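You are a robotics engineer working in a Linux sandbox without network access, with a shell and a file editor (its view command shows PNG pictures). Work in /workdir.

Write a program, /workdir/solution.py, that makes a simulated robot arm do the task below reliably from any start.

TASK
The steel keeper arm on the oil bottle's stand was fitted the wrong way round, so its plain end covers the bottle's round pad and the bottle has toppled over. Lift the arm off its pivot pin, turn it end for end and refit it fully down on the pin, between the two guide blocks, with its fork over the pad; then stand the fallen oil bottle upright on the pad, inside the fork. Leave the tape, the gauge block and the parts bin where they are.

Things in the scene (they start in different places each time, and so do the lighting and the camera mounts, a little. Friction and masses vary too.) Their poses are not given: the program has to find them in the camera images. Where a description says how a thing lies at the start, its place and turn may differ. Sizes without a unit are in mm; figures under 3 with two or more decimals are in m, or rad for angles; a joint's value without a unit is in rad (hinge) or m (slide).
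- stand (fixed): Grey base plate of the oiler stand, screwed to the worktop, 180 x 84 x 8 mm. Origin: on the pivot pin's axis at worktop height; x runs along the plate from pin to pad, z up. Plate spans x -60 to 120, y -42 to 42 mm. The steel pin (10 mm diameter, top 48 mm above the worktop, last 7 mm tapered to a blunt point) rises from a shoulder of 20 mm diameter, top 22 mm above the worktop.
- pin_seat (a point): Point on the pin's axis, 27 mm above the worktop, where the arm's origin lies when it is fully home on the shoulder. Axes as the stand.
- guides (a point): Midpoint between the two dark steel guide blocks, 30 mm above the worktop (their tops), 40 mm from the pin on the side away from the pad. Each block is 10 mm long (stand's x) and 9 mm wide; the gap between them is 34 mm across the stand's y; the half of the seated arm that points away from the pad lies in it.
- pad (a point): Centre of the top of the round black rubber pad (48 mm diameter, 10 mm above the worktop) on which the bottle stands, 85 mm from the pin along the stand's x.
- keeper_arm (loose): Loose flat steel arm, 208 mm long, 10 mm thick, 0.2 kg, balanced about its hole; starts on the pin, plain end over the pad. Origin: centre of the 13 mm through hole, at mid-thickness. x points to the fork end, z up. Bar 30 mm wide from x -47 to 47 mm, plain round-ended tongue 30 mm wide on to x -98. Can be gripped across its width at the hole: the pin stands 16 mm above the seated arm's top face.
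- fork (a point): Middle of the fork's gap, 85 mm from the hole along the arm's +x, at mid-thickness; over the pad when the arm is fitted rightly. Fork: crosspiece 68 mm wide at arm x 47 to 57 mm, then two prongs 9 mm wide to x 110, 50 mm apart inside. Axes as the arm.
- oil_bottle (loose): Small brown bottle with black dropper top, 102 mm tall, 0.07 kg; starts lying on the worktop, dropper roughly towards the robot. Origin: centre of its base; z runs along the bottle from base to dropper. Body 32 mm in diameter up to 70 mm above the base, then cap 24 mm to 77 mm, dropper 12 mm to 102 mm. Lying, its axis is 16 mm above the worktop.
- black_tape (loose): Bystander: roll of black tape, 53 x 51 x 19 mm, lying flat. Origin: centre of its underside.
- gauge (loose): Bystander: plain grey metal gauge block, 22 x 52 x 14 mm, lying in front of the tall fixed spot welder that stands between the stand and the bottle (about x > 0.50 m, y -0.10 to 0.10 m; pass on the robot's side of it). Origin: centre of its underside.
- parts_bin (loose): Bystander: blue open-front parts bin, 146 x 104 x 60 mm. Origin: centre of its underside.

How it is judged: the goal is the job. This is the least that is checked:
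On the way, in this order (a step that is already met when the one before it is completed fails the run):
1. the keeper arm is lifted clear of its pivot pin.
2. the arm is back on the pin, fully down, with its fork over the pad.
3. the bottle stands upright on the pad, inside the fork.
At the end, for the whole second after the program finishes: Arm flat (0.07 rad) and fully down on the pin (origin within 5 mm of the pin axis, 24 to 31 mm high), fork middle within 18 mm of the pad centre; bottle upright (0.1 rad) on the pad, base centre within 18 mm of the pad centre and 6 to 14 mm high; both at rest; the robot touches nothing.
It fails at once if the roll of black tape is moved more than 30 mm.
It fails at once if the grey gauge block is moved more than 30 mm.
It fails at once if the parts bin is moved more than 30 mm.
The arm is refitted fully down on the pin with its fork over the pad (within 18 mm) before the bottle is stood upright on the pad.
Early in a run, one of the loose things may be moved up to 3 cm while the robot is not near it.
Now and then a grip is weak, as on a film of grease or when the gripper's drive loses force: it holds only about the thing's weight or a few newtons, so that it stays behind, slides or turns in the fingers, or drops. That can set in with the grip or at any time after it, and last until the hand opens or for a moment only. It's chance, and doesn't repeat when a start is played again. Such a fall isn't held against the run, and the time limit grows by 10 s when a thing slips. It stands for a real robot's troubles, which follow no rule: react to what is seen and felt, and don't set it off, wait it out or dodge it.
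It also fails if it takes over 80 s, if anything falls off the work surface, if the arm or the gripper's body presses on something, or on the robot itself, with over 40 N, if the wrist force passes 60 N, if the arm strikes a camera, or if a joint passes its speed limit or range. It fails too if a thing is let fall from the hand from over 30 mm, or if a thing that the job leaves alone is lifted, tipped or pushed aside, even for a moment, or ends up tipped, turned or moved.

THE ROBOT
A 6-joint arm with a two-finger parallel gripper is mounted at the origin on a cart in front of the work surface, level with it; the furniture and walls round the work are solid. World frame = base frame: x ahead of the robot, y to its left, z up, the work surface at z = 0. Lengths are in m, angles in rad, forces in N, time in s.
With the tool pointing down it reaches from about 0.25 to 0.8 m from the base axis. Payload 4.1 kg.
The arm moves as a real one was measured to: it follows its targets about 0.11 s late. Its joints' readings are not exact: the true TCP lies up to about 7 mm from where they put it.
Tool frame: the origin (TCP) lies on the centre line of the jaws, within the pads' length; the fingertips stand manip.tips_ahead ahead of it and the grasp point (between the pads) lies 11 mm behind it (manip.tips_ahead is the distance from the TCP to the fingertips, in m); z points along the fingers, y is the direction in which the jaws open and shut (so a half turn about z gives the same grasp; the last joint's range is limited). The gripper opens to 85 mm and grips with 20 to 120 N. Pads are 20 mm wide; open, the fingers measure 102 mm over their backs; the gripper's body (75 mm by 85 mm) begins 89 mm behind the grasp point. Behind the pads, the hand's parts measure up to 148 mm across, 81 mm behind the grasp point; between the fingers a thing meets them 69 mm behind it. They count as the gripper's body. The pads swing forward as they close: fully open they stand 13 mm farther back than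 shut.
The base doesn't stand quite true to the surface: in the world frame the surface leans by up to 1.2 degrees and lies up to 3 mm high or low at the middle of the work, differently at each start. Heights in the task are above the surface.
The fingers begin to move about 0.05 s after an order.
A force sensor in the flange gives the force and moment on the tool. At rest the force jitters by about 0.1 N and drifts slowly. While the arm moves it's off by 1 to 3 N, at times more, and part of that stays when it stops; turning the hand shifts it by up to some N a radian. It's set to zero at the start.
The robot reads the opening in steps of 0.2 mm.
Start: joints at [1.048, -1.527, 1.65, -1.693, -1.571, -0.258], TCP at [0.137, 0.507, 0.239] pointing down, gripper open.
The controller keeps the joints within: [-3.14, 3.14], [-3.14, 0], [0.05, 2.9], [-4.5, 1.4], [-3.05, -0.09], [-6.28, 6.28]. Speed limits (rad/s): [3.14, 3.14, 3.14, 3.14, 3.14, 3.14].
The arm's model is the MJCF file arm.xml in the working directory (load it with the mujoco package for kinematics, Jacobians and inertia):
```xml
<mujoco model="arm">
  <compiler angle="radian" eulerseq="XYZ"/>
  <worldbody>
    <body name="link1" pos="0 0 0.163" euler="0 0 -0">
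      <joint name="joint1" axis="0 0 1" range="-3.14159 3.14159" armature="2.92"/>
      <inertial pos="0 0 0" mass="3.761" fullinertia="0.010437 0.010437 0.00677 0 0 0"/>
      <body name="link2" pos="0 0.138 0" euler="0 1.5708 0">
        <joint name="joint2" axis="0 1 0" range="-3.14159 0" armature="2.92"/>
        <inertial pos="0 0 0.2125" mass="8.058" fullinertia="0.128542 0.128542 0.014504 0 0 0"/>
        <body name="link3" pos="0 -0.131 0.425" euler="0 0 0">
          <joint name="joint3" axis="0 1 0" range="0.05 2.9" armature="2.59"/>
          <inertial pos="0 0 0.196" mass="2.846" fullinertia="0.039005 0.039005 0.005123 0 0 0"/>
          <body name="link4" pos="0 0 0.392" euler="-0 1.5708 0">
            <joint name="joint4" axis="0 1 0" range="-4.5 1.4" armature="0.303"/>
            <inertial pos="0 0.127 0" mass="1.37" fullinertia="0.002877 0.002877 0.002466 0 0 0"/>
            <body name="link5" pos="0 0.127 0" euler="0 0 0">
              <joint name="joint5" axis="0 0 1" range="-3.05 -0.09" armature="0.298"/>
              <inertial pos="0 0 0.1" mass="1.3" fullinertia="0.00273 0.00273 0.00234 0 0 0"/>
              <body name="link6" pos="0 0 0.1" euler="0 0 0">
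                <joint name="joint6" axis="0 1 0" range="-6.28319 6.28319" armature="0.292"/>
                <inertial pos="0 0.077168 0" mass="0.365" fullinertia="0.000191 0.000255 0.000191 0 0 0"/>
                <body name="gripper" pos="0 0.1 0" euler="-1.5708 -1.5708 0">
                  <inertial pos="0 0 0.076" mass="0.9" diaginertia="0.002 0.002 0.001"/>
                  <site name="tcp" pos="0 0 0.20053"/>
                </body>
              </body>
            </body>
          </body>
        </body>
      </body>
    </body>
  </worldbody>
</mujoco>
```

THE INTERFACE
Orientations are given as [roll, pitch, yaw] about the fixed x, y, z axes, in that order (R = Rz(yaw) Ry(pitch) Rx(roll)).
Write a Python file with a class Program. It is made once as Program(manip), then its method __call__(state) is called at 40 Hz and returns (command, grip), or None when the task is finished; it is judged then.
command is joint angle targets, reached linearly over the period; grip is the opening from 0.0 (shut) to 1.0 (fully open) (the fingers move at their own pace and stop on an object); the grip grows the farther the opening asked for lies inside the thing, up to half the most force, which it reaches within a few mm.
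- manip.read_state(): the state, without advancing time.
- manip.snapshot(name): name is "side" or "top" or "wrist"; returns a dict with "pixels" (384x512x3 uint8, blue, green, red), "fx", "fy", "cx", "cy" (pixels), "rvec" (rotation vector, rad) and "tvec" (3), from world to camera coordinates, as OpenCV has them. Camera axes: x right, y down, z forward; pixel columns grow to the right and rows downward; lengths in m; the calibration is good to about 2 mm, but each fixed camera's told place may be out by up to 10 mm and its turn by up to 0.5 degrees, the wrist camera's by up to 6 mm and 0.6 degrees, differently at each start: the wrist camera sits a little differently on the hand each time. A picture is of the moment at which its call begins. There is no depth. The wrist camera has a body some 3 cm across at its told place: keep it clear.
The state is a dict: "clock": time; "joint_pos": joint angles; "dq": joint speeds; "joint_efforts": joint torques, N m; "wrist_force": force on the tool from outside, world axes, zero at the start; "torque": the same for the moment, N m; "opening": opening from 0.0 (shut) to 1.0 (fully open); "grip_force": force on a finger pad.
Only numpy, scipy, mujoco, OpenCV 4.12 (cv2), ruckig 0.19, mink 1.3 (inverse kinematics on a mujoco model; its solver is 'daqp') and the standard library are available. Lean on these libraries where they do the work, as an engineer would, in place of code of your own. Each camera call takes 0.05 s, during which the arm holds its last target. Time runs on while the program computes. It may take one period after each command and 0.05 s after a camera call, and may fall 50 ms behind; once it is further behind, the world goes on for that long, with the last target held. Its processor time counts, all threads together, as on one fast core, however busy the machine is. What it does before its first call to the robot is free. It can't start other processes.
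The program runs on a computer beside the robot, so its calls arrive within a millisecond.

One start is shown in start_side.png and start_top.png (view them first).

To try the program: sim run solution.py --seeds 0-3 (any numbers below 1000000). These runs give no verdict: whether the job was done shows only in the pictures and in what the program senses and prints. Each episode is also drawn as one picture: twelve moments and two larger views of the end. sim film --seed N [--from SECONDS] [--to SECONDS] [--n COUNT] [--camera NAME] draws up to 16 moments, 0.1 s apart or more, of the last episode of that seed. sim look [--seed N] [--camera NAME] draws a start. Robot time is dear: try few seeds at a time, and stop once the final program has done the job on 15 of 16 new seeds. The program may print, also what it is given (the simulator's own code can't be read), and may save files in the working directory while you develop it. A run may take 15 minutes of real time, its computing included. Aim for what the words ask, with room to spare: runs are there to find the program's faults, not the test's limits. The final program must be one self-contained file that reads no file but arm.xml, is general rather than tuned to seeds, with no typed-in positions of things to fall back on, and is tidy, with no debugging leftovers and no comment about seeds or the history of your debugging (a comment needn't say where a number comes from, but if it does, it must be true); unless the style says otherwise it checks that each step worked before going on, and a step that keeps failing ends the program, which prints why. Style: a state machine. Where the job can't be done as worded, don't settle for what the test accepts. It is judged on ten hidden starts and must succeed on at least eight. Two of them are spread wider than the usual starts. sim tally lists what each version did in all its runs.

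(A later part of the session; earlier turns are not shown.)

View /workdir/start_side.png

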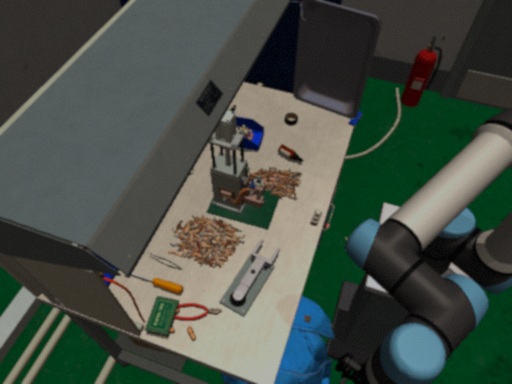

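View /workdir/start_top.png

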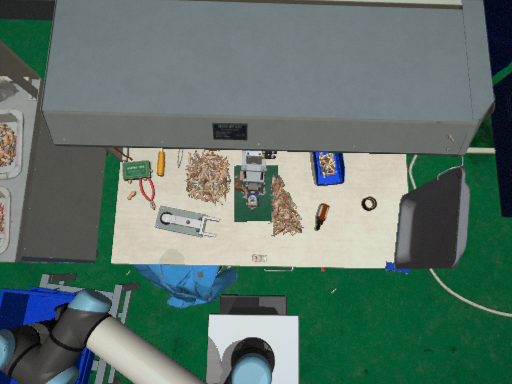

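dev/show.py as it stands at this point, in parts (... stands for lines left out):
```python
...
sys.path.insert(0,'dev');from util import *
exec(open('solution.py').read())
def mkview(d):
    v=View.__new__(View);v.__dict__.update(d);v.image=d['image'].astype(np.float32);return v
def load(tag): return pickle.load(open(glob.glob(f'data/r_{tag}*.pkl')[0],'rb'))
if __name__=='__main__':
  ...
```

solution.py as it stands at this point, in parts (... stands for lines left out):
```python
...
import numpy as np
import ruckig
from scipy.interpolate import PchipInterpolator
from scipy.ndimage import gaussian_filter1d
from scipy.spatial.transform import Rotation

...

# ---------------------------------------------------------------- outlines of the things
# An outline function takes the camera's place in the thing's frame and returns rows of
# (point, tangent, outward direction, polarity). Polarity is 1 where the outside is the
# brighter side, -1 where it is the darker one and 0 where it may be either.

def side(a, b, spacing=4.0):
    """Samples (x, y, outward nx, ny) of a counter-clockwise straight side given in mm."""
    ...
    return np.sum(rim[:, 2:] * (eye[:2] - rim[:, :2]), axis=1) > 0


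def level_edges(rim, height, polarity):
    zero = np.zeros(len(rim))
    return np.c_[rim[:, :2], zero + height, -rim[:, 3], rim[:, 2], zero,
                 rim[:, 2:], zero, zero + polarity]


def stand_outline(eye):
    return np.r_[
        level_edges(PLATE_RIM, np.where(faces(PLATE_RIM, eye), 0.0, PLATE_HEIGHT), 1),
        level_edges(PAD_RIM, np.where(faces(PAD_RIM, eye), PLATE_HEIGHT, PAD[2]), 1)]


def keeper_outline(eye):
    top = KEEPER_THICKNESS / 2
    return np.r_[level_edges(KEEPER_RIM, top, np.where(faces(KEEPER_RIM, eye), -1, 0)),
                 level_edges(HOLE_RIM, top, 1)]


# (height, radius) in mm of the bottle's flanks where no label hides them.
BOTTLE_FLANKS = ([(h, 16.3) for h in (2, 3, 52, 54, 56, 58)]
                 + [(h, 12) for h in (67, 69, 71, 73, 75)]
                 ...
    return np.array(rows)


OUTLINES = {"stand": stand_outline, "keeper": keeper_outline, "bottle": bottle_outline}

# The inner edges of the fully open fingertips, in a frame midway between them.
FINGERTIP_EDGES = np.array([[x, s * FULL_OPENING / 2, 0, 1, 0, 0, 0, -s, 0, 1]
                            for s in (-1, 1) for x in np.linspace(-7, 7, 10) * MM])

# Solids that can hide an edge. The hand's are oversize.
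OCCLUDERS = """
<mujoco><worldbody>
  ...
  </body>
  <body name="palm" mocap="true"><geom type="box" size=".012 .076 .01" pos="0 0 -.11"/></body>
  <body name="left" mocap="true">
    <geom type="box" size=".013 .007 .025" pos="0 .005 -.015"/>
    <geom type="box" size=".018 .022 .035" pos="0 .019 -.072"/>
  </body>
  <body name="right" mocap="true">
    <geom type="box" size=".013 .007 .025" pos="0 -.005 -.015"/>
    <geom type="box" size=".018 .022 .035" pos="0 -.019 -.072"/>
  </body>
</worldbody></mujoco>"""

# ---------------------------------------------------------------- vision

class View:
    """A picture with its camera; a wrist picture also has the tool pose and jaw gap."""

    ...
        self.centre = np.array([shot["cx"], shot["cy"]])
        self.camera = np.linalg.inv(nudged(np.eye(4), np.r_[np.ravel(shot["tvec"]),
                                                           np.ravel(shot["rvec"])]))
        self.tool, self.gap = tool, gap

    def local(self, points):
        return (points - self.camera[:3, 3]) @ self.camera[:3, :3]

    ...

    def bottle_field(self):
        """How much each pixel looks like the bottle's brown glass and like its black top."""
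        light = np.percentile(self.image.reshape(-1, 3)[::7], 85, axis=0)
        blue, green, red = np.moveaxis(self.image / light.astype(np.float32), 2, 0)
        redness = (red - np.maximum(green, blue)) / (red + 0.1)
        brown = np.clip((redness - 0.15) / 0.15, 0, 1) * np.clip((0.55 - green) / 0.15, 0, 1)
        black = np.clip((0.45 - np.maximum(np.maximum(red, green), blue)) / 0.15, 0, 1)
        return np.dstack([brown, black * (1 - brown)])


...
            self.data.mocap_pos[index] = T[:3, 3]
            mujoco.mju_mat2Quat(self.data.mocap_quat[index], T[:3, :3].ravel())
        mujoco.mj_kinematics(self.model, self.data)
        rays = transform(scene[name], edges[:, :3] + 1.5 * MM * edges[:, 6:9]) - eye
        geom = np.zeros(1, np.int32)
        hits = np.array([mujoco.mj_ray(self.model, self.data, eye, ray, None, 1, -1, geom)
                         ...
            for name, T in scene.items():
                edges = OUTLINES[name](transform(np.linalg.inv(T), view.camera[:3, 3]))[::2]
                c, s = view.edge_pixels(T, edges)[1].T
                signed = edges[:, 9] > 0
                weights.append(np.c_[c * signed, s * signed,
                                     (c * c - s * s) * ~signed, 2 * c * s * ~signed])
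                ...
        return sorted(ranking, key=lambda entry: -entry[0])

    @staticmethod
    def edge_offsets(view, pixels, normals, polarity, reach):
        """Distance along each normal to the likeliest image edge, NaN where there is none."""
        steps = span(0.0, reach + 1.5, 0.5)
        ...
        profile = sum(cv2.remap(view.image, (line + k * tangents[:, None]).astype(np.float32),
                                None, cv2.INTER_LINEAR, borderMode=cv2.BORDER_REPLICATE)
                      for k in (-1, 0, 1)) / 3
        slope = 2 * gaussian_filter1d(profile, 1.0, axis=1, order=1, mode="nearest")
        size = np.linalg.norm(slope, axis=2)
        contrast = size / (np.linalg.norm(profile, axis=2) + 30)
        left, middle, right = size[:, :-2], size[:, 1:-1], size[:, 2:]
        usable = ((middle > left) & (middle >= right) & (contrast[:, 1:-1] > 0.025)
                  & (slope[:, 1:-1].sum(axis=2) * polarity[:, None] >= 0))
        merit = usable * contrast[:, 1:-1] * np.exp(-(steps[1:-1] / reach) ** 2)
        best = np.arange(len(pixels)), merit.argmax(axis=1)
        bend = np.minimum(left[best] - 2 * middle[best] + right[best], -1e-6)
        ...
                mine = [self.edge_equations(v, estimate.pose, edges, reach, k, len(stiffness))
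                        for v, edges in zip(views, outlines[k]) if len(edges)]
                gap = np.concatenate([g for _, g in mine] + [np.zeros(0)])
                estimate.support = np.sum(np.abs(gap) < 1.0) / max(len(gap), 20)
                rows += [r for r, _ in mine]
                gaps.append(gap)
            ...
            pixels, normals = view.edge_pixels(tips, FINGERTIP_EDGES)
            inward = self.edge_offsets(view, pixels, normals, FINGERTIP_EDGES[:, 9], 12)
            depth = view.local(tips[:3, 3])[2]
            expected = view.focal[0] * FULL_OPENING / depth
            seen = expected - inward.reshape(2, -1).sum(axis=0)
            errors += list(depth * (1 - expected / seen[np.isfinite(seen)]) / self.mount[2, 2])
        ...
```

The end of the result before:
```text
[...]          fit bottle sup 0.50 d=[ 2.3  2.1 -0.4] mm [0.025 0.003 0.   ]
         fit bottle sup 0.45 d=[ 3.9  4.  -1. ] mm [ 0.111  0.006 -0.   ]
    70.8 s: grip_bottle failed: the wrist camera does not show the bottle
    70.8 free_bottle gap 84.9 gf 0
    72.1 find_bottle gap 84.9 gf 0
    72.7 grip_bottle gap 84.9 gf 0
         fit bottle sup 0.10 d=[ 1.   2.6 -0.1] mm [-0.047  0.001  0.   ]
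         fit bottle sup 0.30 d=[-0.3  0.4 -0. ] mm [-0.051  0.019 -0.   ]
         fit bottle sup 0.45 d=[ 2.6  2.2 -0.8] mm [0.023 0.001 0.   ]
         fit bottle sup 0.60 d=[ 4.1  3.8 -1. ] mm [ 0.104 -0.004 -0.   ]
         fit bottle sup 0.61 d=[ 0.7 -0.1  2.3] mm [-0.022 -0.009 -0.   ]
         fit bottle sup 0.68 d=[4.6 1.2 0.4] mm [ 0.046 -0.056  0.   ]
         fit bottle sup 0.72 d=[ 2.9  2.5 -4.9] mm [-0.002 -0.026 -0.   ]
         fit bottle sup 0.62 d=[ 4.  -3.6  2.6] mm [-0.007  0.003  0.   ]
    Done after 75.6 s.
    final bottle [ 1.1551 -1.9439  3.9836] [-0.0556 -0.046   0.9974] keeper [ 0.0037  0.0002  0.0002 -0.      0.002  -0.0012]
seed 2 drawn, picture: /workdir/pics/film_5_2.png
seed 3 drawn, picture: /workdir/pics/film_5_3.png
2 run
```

```bash
cd /workdir; F=3 python dev/show.py 2247875_1363 seat,inspect,bottle; cp m.png m2.png; F=3 python dev/show.py 2247875_1361
```

View /workdir/m2.png

View /workdir/m.png

View /workdir/pics/film_5_2.png

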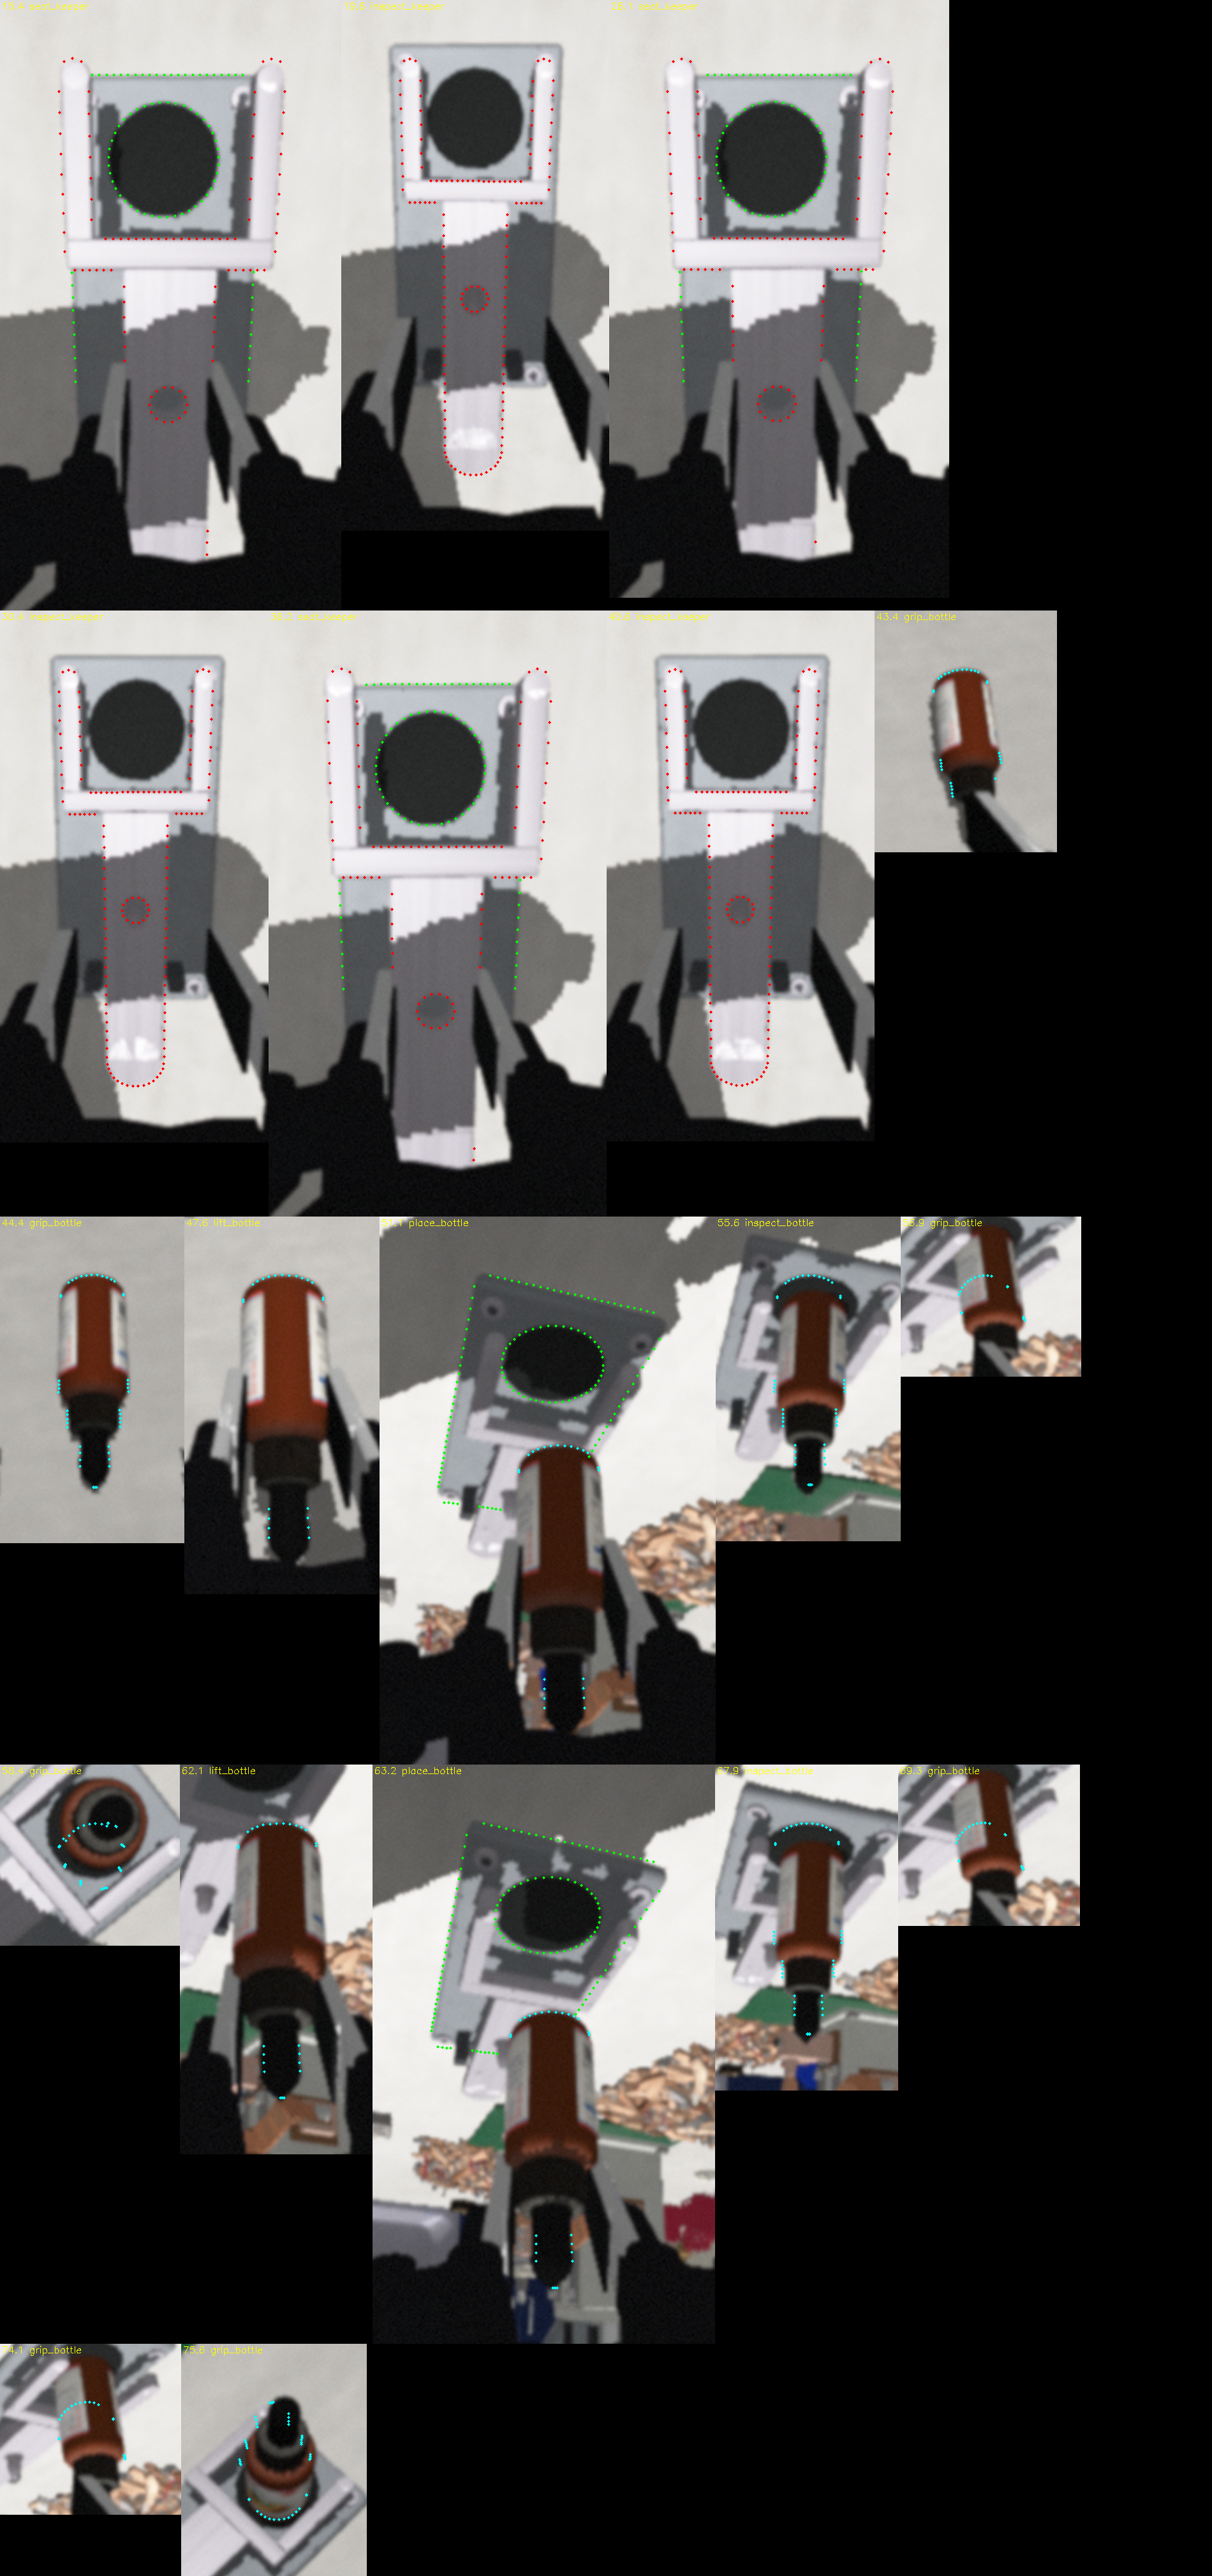

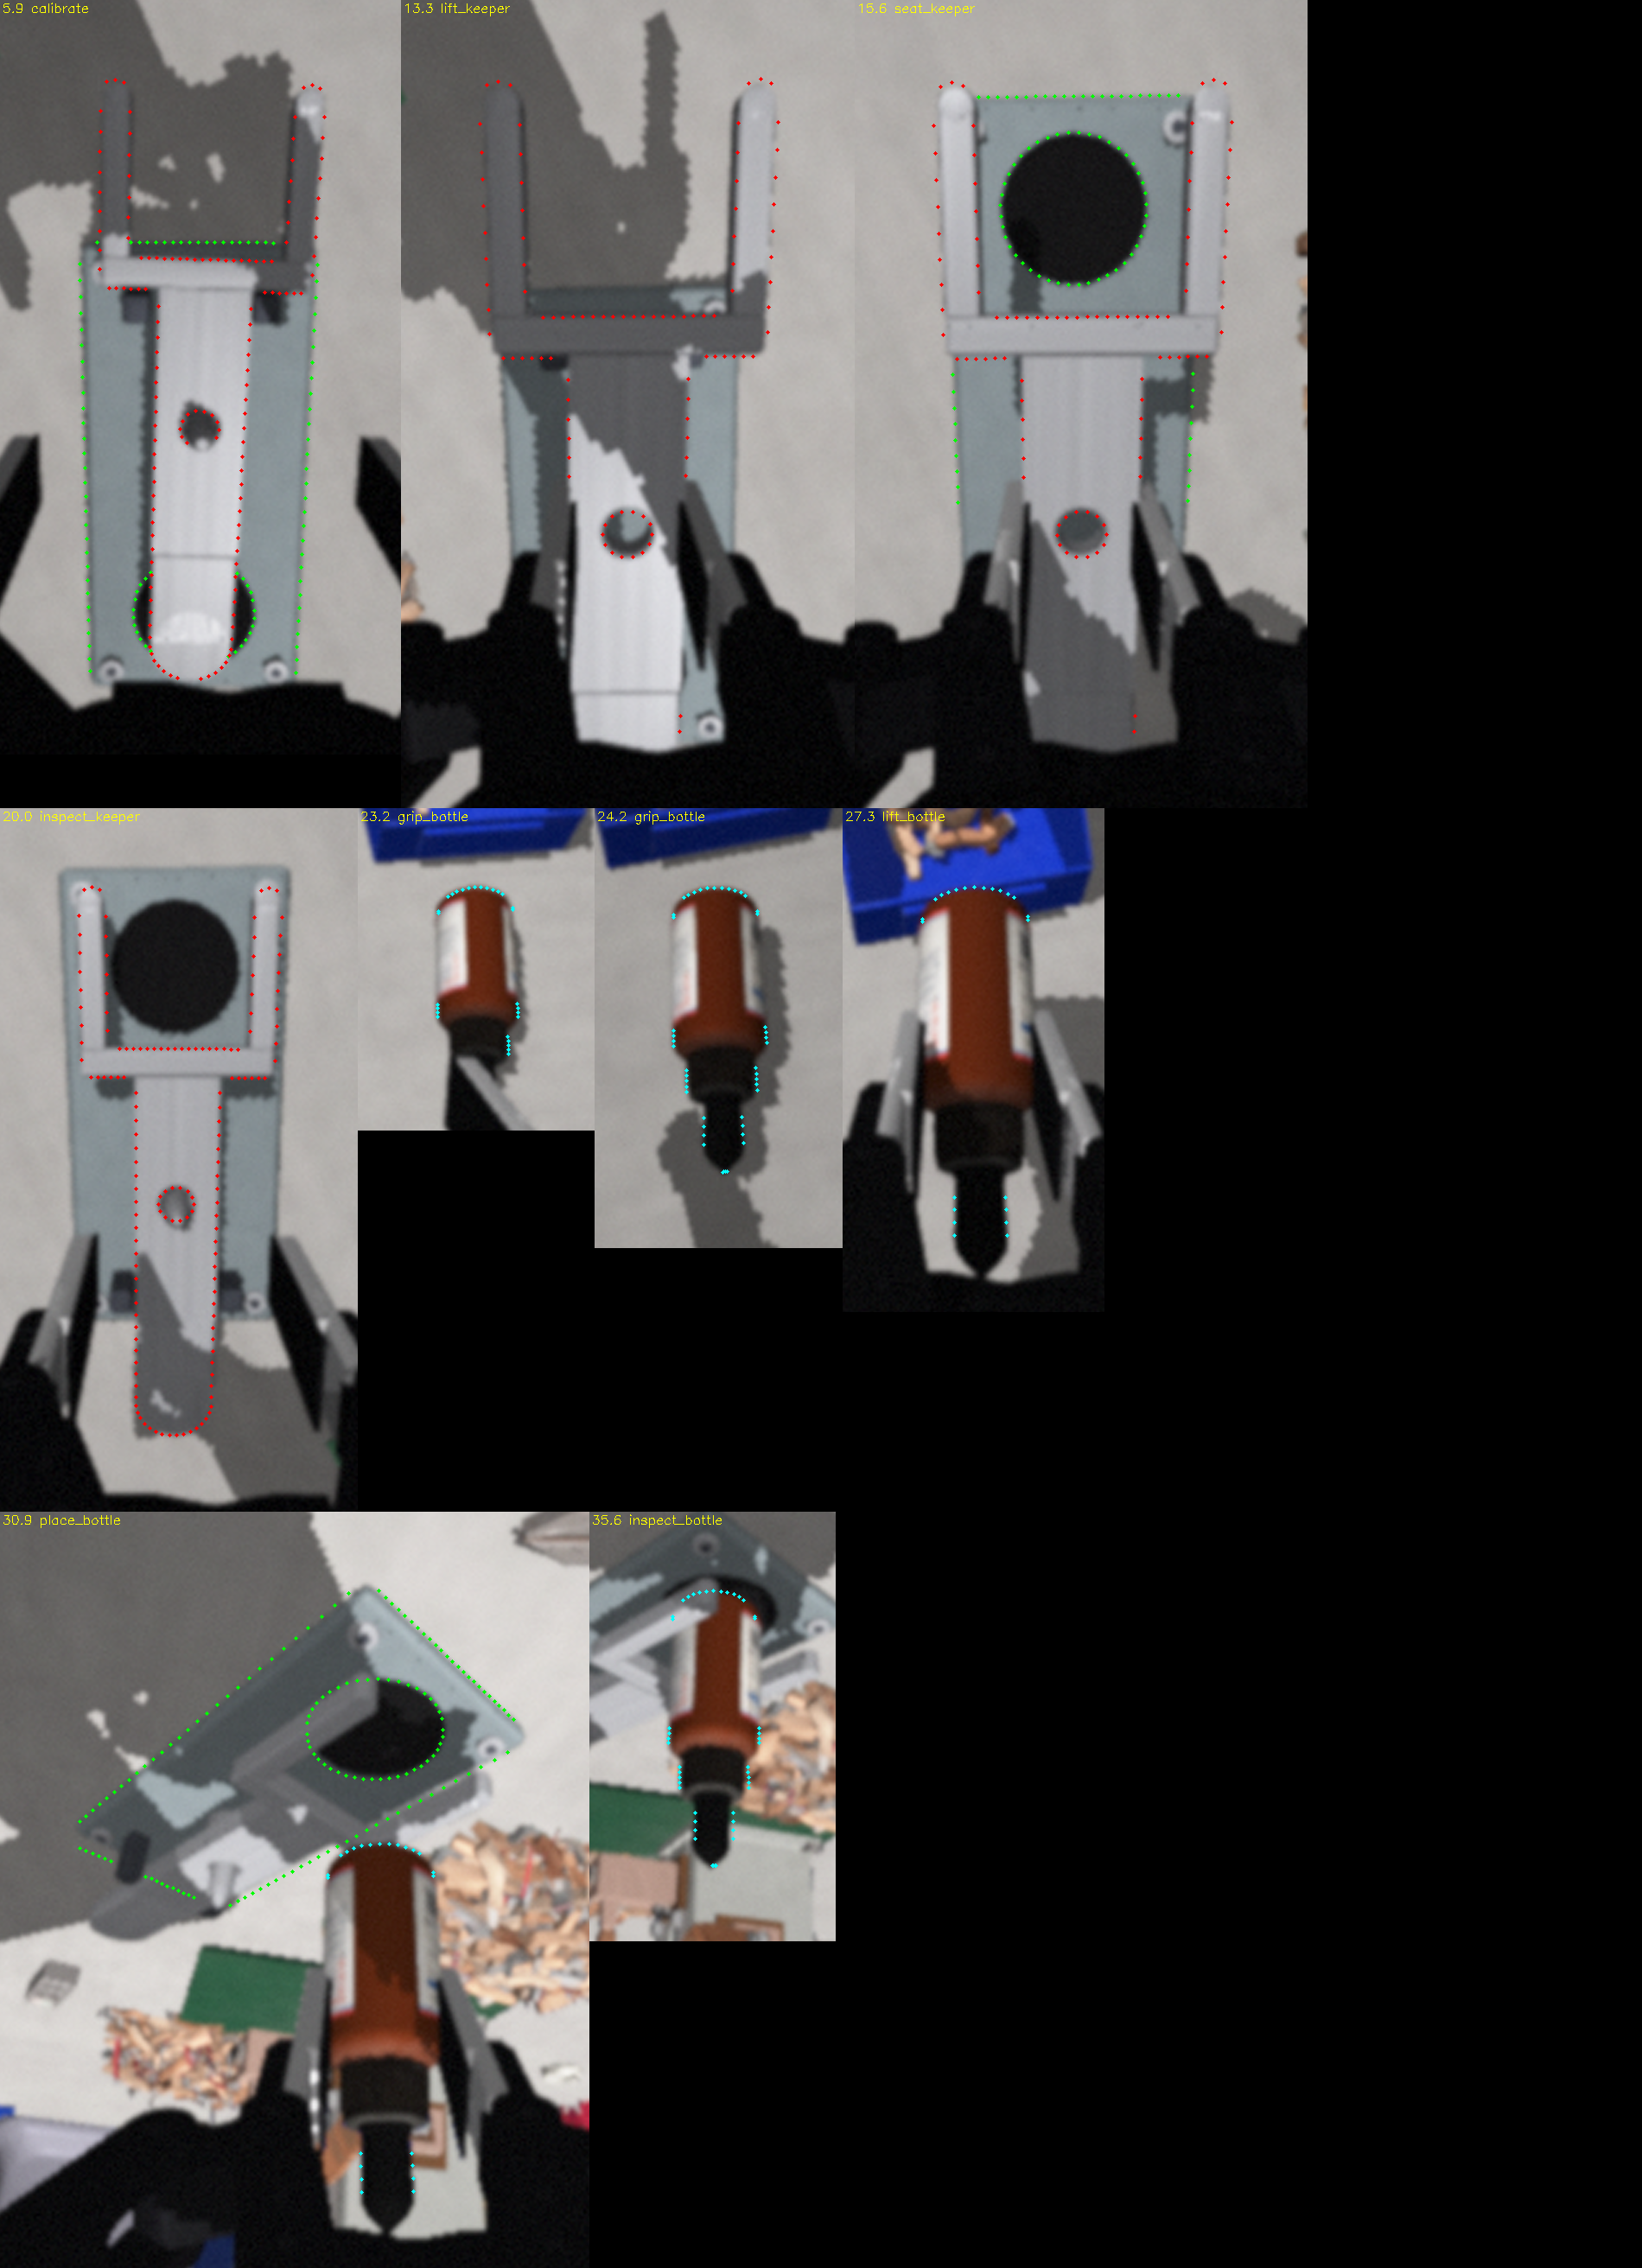

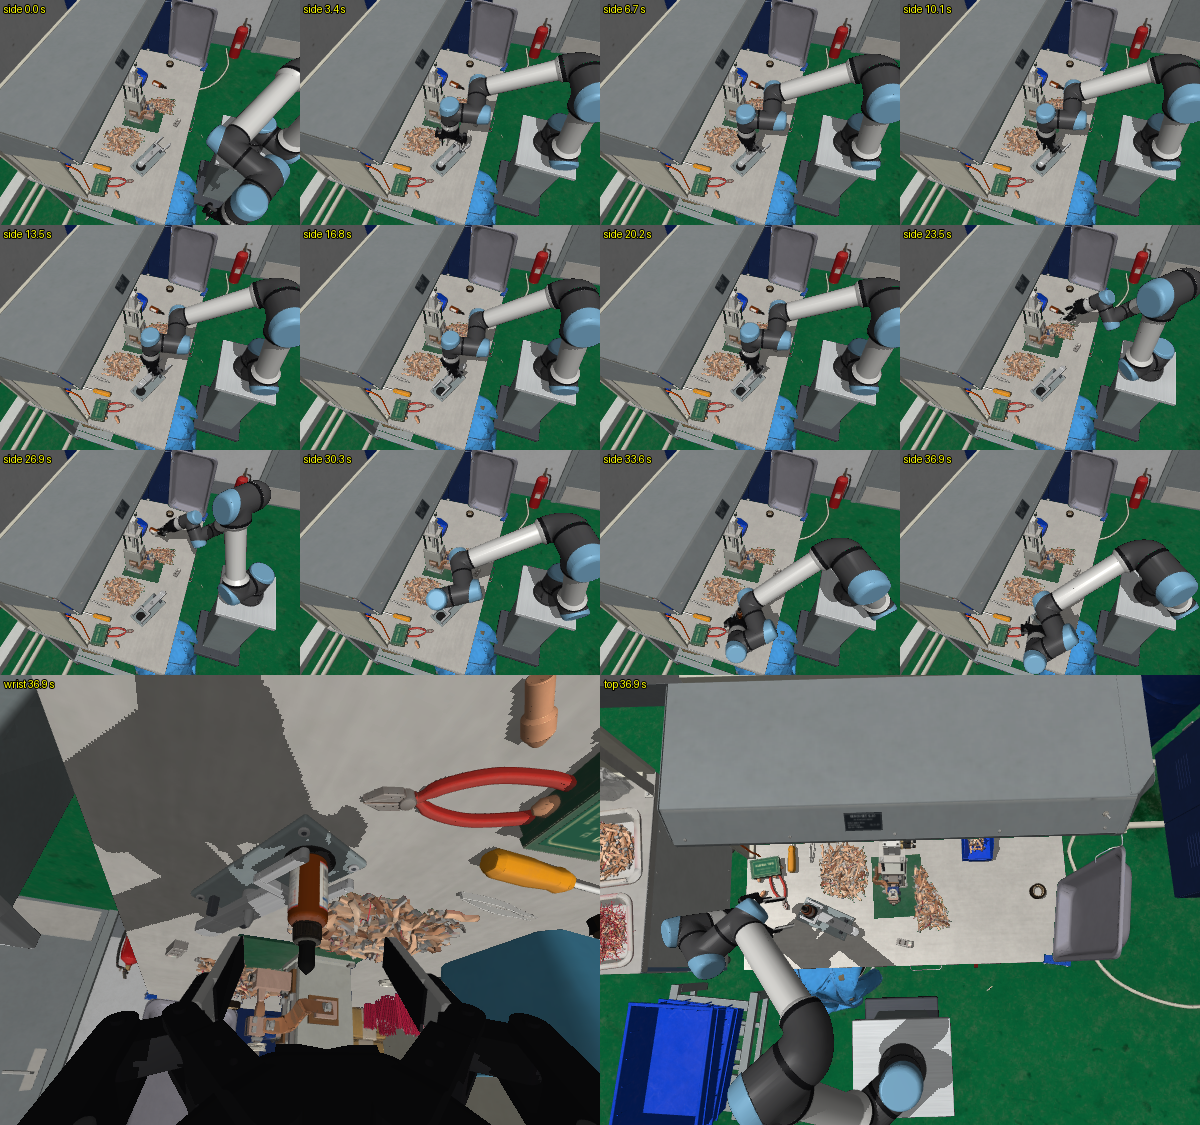

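```bash
cd /workdir; python - <<'E'
s=open('solution.py').read()
def rep(a,b):
    global s
    assert s.count(a)==1,(a,s.count(a)); s=s.replace(a,b)
rep('''# (point, tangent, outward direction, polarity). Polarity is 1 where the outside is the
# brighter side, -1 where it is the darker one and 0 where it may be either.
''','''# (point, tangent, outward direction, look). The look says what lies on the edge's inside:
# something darker or brighter than outside, either of the two, or the bottle's brown glass.
DARKER, BRIGHTER, EITHER, BROWN = 1, -1, 0, 2

''')
rep("def level_edges(rim, height, polarity)","def level_edges(rim, height, look)")
rep("zero, zero + polarity]","zero, zero + look]")
rep("0.0, PLATE_HEIGHT), 1)","0.0, PLATE_HEIGHT), DARKER)")
rep("PAD[2]), 1)","PAD[2]), DARKER)")
rep("eye), -1, 0)),","eye), BRIGHTER, EITHER)),")
rep("HOLE_RIM, top, 1)","HOLE_RIM, top, DARKER)")
a=s.index("# (height, radius) in mm of the bottle");b=s.index("OUTLINES =")
s=s[:a]+'''# (height, radius, look) of the bottle's flanks where no label hides them.
BOTTLE_FLANKS = ([(h * MM, 16.3 * MM, BROWN) for h in (2, 3, 52, 54, 56, 58)]
                 + [(h * MM, 12 * MM, DARKER) for h in (67, 69, 71, 73, 75)]
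                 + [(h * MM, 6.4 * MM, DARKER) for h in (84, 87, 90, 93)])
BOTTLE_BASE_RADIUS = 15 * MM
CAP_RADIUS, CAP_BOTTOM = 12 * MM, 62 * MM
BOTTLE_LENGTH = 102 * MM


def bottle_outline(eye):
    def radial(angle):
        return np.array([np.cos(angle), np.sin(angle), 0.0])

    bearing, distance = heading(eye), np.hypot(*eye[:2])
    rows = []
    for height, radius, look in BOTTLE_FLANKS:
        graze = np.arccos(min(radius / distance, 1.0))
        for out in (radial(bearing - graze), radial(bearing + graze)):
            rows.append(np.r_[radius * out + height * UP, UP, out, look])
    for angle in bearing + (np.pi if eye[2] < 0 else 0) + np.linspace(-0.9, 0.9, 11):
        rows.append(np.r_[BOTTLE_BASE_RADIUS * radial(angle), radial(angle + np.pi / 2),
                          -UP, BROWN])
    if eye[2] > CAP_BOTTOM:
        for angle in bearing + np.linspace(-0.7, 0.7, 6):
            rows.append(np.r_[CAP_RADIUS * radial(angle) + CAP_BOTTOM * UP,
                              radial(angle + np.pi / 2), UP, BROWN])
    across = radial(bearing + np.pi / 2)
    for aside in np.linspace(-0.7, 0.7, 4) * MM:
        rows.append(np.r_[BOTTLE_LENGTH * UP + aside * across, across, UP, DARKER])
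    return np.array(rows)


'''+s[b:]
rep('''FINGERTIP_EDGES = np.array([[x, s * FULL_OPENING / 2, 0, 1, 0, 0, 0, -s, 0, 1]''','''# Their spacing is the one that makes heights found by sight agree with heights felt.
FINGERTIP_SPACING = 86 * MM
FINGERTIP_EDGES = np.array([[x, s * FINGERTIP_SPACING / 2, 0, 1, 0, 0, 0, -s, 0, DARKER]''')
rep("view.focal[0] * FULL_OPENING / depth","view.focal[0] * FINGERTIP_SPACING / depth")
rep("signed = edges[:, 9] > 0","signed = edges[:, 9] == DARKER")
rep("def edge_offsets(view, pixels, normals, polarity, reach)","def edge_offsets(view, pixels, normals, looks, reach)")
rep('''        usable = ((middle > left) & (middle >= right) & (contrast[:, 1:-1] > 0.025)
                  & (slope[:, 1:-1].sum(axis=2) * polarity[:, None] >= 0))
''','''        red = redness(profile / view.light)
        inner, outer = (shift(red, (0, k), order=0, mode="nearest") for k in (4, -4))
        looks_right = np.where(looks[:, None] == BROWN, (inner > 0.15) & (inner > outer + 0.08),
                               slope.sum(axis=2) * looks[:, None] >= 0)
        usable = (middle > left) & (middle >= right) & (looks_right & (contrast > 0.015))[:, 1:-1]
''')
rep("from scipy.ndimage import gaussian_filter1d","from scipy import ndimage")
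rep("2 * gaussian_filter1d(","2 * ndimage.gaussian_filter1d(")
rep("(shift(red","(ndimage.shift(red")
rep('''        light = np.percentile(self.image.reshape(-1, 3)[::7], 85, axis=0)
        blue, green, red = np.moveaxis(self.image / light.astype(np.float32), 2, 0)
        redness = (red - np.maximum(green, blue)) / (red + 0.1)
        brown = np.clip((redness - 0.15) / 0.15, 0, 1) * np.clip((0.55 - green) / 0.15, 0, 1)
        black = np.clip((0.45 - np.maximum(np.maximum(red, green), blue)) / 0.15, 0, 1)
''','''        colour = self.image / self.light
        brown = (np.clip((redness(colour) - 0.15) / 0.15, 0, 1)
                 * np.clip((0.55 - colour[..., 1]) / 0.15, 0, 1))
        black = np.clip((0.45 - colour.max(axis=2)) / 0.15, 0, 1)
''')
rep('''        self.tool, self.gap = tool, gap
''','''        self.tool, self.gap = tool, gap
        self.light = np.percentile(self.image.reshape(-1, 3)[::7], 85, axis=0).astype(np.float32)
''')
rep('''class View:''','''def redness(colour):
    blue, green, red = np.moveaxis(colour, -1, 0)
    return (red - np.maximum(green, blue)) / (red + 0.1)


class View:''')
rep('''    <geom type="box" size=".013 .007 .025" pos="0 .005 -.015"/>
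    <geom type="box" size=".018 .022 .035" pos="0 .019 -.072"/>''','''    <geom type="box" size=".012 .006 .025" pos="0 .006 -.016"/>
    <geom type="box" size=".018 .021 .035" pos="0 .021 -.072"/>''')
rep('''    <geom type="box" size=".013 .007 .025" pos="0 -.005 -.015"/>
    <geom type="box" size=".018 .022 .035" pos="0 -.019 -.072"/>''','''    <geom type="box" size=".012 .006 .025" pos="0 -.006 -.016"/>
    <geom type="box" size=".018 .021 .035" pos="0 -.021 -.072"/>''')
rep("# Solids that can hide an edge. The hand's are oversize.","# Solids that can hide an edge.")
rep("1.5 * MM * edges[:, 6:9]","0.7 * MM * edges[:, 6:9]")
rep("np.abs(gap) < 1.0","np.abs(gap) < 1.2")
open('solution.py','w').write(s)
s=open('dev/show.py').read()
s=s.replace("np.float32);return v","np.float32);v.light=np.percentile(v.image.reshape(-1,3)[::7],85,axis=0).astype(np.float32);return v")
open('dev/show.py','w').write(s)
E
cat > dev/t3.py <<'E'
import sys;sys.path.insert(0,'dev')
from show import *
np.set_printoptions(precision=2,suppress=True,linewidth=170)
vis=Vision();vis.mount=np.eye(4);ims=[]
for p in sorted(glob.glob('data/r_*')):
    L,F=pickle.load(open(p,'rb'));seen=set()
    for f in F:
        e=f['ests'][0];key=(f['t'],e['name'])
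        if key in seen or f['state'] in('calibrate',): continue
        seen.add(key);V=[mkview(v) for v in f['views']]
        E=Estimate(e['name'],f['pri'][0],e['spread']);vis.fit(V,[E],f['others'])
        x=''
        if e['name']=='bottle':
            v=V[-1];ed=vis.visible_edges(v,'bottle',{'bottle':E.pose});px,n=v.edge_pixels(E.pose,ed);o=vis.edge_offsets(v,px,n,ed[:,9],4)
            import warnings;warnings.simplefilter('ignore')
            h=ed[:,2]*1e3;x=[(k,int(m.sum()),round(float(np.nanmedian(o[m])),1)) for k,m in dict(base=h==0,fl=(h>0)&(h<60),capb=abs(h-62)<1.5,cap=(h>65)&(h<80),dr=(h>80)&(h<99),tip=h>100).items() if m.any()]
            if 'inspect' in f['state'] or 'place' in f['state']: ims.append(overlay(vis,v,{'bottle':E.pose},f=3))
        print('%.1f %-14s %-6s %.2f -> %.2f'%(f['t'],f['state'],e['name'],e['support'],E.support),offset(e['pose'],E.pose)[:3]*1e3,x)
cv2.imwrite('m.png',montage(ims))
E
python dev/t3.py
```

View /workdir/m.png

```text
13.2 lift_keeper    keeper 0.85 -> 0.91 [ 0.    0.02 -0.01] 
15.6 seat_keeper    keeper 0.78 -> 0.84 [-0.02 -0.06 -0.09] 
15.6 seat_keeper    stand  1.00 -> 1.00 [ 0.  0. -0.] 
19.9 inspect_keeper keeper 0.78 -> 0.89 [ 0.   -0.01  0.01] 
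22.9 grip_bottle    bottle 1.00 -> 0.93 [-0.78  0.19  0.6 ] [('base', 11, 0.0), ('fl', 12, 0.3), ('capb', 6, 0.2), ('cap', 10, -0.1), ('dr', 6, 0.1)]
24.0 grip_bottle    bottle 0.90 -> 0.89 [-0.72  0.01  0.63] [('base', 11, 0.3), ('fl', 12, -0.1), ('capb', 6, -0.1), ('cap', 10, -0.3), ('dr', 8, 0.1), ('tip', 4, -0.9)]
29.6 grip_bottle    bottle 1.00 -> 0.96 [ 0.02  0.11 -0.04] [('base', 11, 0.0), ('fl', 12, 0.2), ('capb', 6, 0.4), ('cap', 10, -0.2), ('dr', 8, 0.0), ('tip', 4, -0.0)]
30.7 grip_bottle    bottle 0.93 -> 0.91 [-0.26 -0.05  0.26] [('base', 11, 0.1), ('fl', 12, 0.3), ('capb', 6, 0.5), ('cap', 10, -0.2), ('dr', 8, -0.0), ('tip', 4, -0.6)]
36.5 grip_bottle    bottle 0.93 -> 0.88 [-1.57 -0.52  1.4 ] [('base', 11, 0.1), ('fl', 12, 0.3), ('capb', 6, 0.4), ('cap', 5, 0.1)]
37.5 grip_bottle    bottle 0.90 -> 0.86 [-0.28  0.07  0.28] [('base', 11, 0.3), ('fl', 12, 0.1), ('capb', 6, 0.1), ('cap', 10, -0.4), ('dr', 8, 0.2), ('tip', 4, -0.5)]
43.3 grip_bottle    bottle 0.93 -> 0.91 [-1.71 -0.69  1.49] [('base', 11, 0.0), ('fl', 12, 0.4), ('capb', 6, 0.7), ('cap', 5, 0.1)]
44.2 grip_bottle    bottle 0.93 -> 0.92 [0.07 0.18 0.02] [('base', 11, 0.3), ('fl', 12, 0.0), ('capb', 6, 0.1), ('cap', 10, -0.2), ('dr', 8, 0.1), ('tip', 4, -0.2)]
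13.3 lift_keeper    keeper 0.74 -> 0.83 [-0.03  0.02 -0.04] 
15.6 seat_keeper    keeper 0.75 -> 0.81 [-0.01  0.01 -0.03] 
15.6 seat_keeper    stand  0.99 -> 1.00 [-0. -0. -0.] 
20.0 inspect_keeper keeper 0.79 -> 0.89 [-0.05  0.01 -0.33] 
23.2 grip_bottle    bottle 0.93 -> 0.91 [-1.73  0.22  1.58] [('base', 11, 0.3), ('fl', 12, 0.0), ('capb', 6, 0.2), ('cap', 5, -0.0)]
24.2 grip_bottle    bottle 0.96 -> 0.93 [-0.7 -0.1  0.6] [('base', 11, 0.2), ('fl', 12, 0.3), ('capb', 6, 0.2), ('cap', 10, -0.5), ('dr', 8, -0.1), ('tip', 4, -0.7)]
27.3 lift_bottle    bottle 0.91 -> 0.90 [-0.65 -0.04  0.33] [('base', 11, 0.2), ('fl', 4, 0.3), ('capb', 6, 0.2), ('cap', 10, -0.5), ('dr', 8, -0.1)]
30.9 place_bottle   bottle 1.00 -> 1.00 [-0.37 -0.01  0.14] [('base', 11, 0.1), ('fl', 4, 0.3), ('capb', 6, 0.3), ('cap', 10, -0.6), ('dr', 8, -0.1)]
30.9 place_bottle   stand  0.70 -> 0.76 [-0.01  0.01 -0.01] 
35.6 inspect_bottle bottle 0.77 -> 0.63 [ 0.66 -2.69  0.42] [('base', 11, 1.9), ('fl', 12, -0.1), ('capb', 6, 0.1), ('cap', 10, -0.7), ('dr', 8, -0.5), ('tip', 4, -1.9)]
13.0 lift_keeper    keeper 0.81 -> 0.90 [ 0.01  0.23 -0.05] 
15.4 seat_keeper    keeper 0.81 -> 0.86 [-0.01  0.06 -0.03] 
15.4 seat_keeper    stand  1.00 -> 1.00 [-0.  0. -0.] 
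19.6 inspect_keeper keeper 0.72 -> 0.87 [-0.05  0.   -0.57] 
21.0 find_keeper    keeper 0.64 -> 0.85 [-1.21 -0.28 -2.78] 
25.4 lift_keeper    keeper 0.78 -> 0.90 [ 0.02  0.08 -0.03] 
26.1 seat_keeper    keeper 0.75 -> 0.81 [-0.    0.06 -0.05] 
26.1 seat_keeper    stand  0.99 -> 1.00 [0. 0. 0.] 
30.4 inspect_keeper keeper 0.74 -> 0.88 [-0.05 -0.02 -0.53] 
31.8 find_keeper    keeper 0.65 -> 0.85 [-1.36 -0.94 -3.17] 
35.5 lift_keeper    keeper 0.73 -> 0.88 [-0.03  0.06 -0.16] 
36.2 seat_keeper    keeper 0.75 -> 0.86 [-0.    0.08 -0.06] 
36.2 seat_keeper    stand  1.00 -> 1.00 [-0. -0.  0.] 
40.6 inspect_keeper keeper 0.81 -> 0.89 [-0.02 -0.06 -0.28] 
43.4 grip_bottle    bottle 0.90 -> 0.86 [-1.64 -0.23  1.28] [('base', 11, 0.1), ('fl', 12, -0.1), ('capb', 6, 0.2), ('cap', 6, -0.5)]
44.4 grip_bottle    bottle 0.96 -> 0.86 [-0.95  0.26  1.02] [('base', 11, 0.4), ('fl', 12, -0.1), ('capb', 6, -0.0), ('cap', 10, -0.7), ('dr', 8, -0.1), ('tip', 4, -1.4)]
47.6 lift_bottle    bottle 0.91 -> 0.92 [-0.54  0.01  0.2 ] [('base', 11, 0.1), ('fl', 4, 0.4), ('capb', 6, 0.1), ('cap', 10, -0.5), ('dr', 8, 0.2)]
51.1 place_bottle   bottle 1.00 -> 0.92 [-0.42 -0.01  0.22] [('base', 11, 0.2), ('fl', 4, 0.1), ('capb', 6, 0.2), ('cap', 10, -1.2), ('dr', 8, -0.3)]
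51.1 place_bottle   stand  0.77 -> 0.82 [-0.  0.  0.] 
55.6 inspect_bottle bottle 0.47 -> 0.82 [ 4.8  -9.35  0.5 ] [('base', 11, -0.2), ('fl', 12, 0.1), ('capb', 6, 0.9), ('cap', 10, -0.6), ('dr', 8, -0.5), ('tip', 4, -0.2)]
56.9 grip_bottle    bottle 0.25 -> 0.15 [-0.07 -0.82 -0.03] [('base', 11, -4.6), ('fl', 8, 1.3)]
58.4 grip_bottle    bottle 0.42 -> 0.34 [-2.83  1.59  2.13] [('base', 11, -1.9), ('fl', 12, nan), ('capb', 6, -1.9), ('cap', 10, -2.4), ('dr', 8, -2.2), ('tip', 4, 0.4)]
62.1 lift_bottle    bottle 0.30 -> 0.12 [0.23 0.29 0.56] [('base', 11, 2.1), ('fl', 4, nan), ('capb', 6, nan), ('cap', 5, -5.1), ('dr', 8, 0.7)]
63.2 place_bottle   bottle 0.85 -> 0.63 [-0.05  0.02  0.05] [('base', 11, 0.2), ('fl', 4, -0.1), ('capb', 6, -4.9), ('cap', 5, 4.8), ('dr', 8, 1.2), ('tip', 4, 0.2)]
63.2 place_bottle   stand  0.77 -> 0.79 [ 0.01 -0.    0.  ] 
67.9 inspect_bottle bottle 0.47 -> 0.96 [  6.58 -12.48   0.83] [('base', 11, -0.1), ('fl', 12, 0.1), ('capb', 6, 0.4), ('cap', 10, -0.6), ('dr', 8, -0.3), ('tip', 4, -0.5)]
69.3 grip_bottle    bottle 0.20 -> 0.15 [-0.11 -0.04  0.04] [('base', 11, -4.6), ('fl', 8, 0.1)]
74.1 grip_bottle    bottle 0.10 -> 0.15 [-0.06 -0.39 -0.07] [('base', 11, nan), ('fl', 8, 0.5)]
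75.6 grip_bottle    bottle 0.61 -> 0.52 [ 1.95 -1.83  8.78] [('base', 11, -0.2), ('fl', 12, 1.8), ('capb', 6, -2.0), ('cap', 10, 1.3), ('dr', 8, 0.1), ('tip', 4, 0.1)]
```

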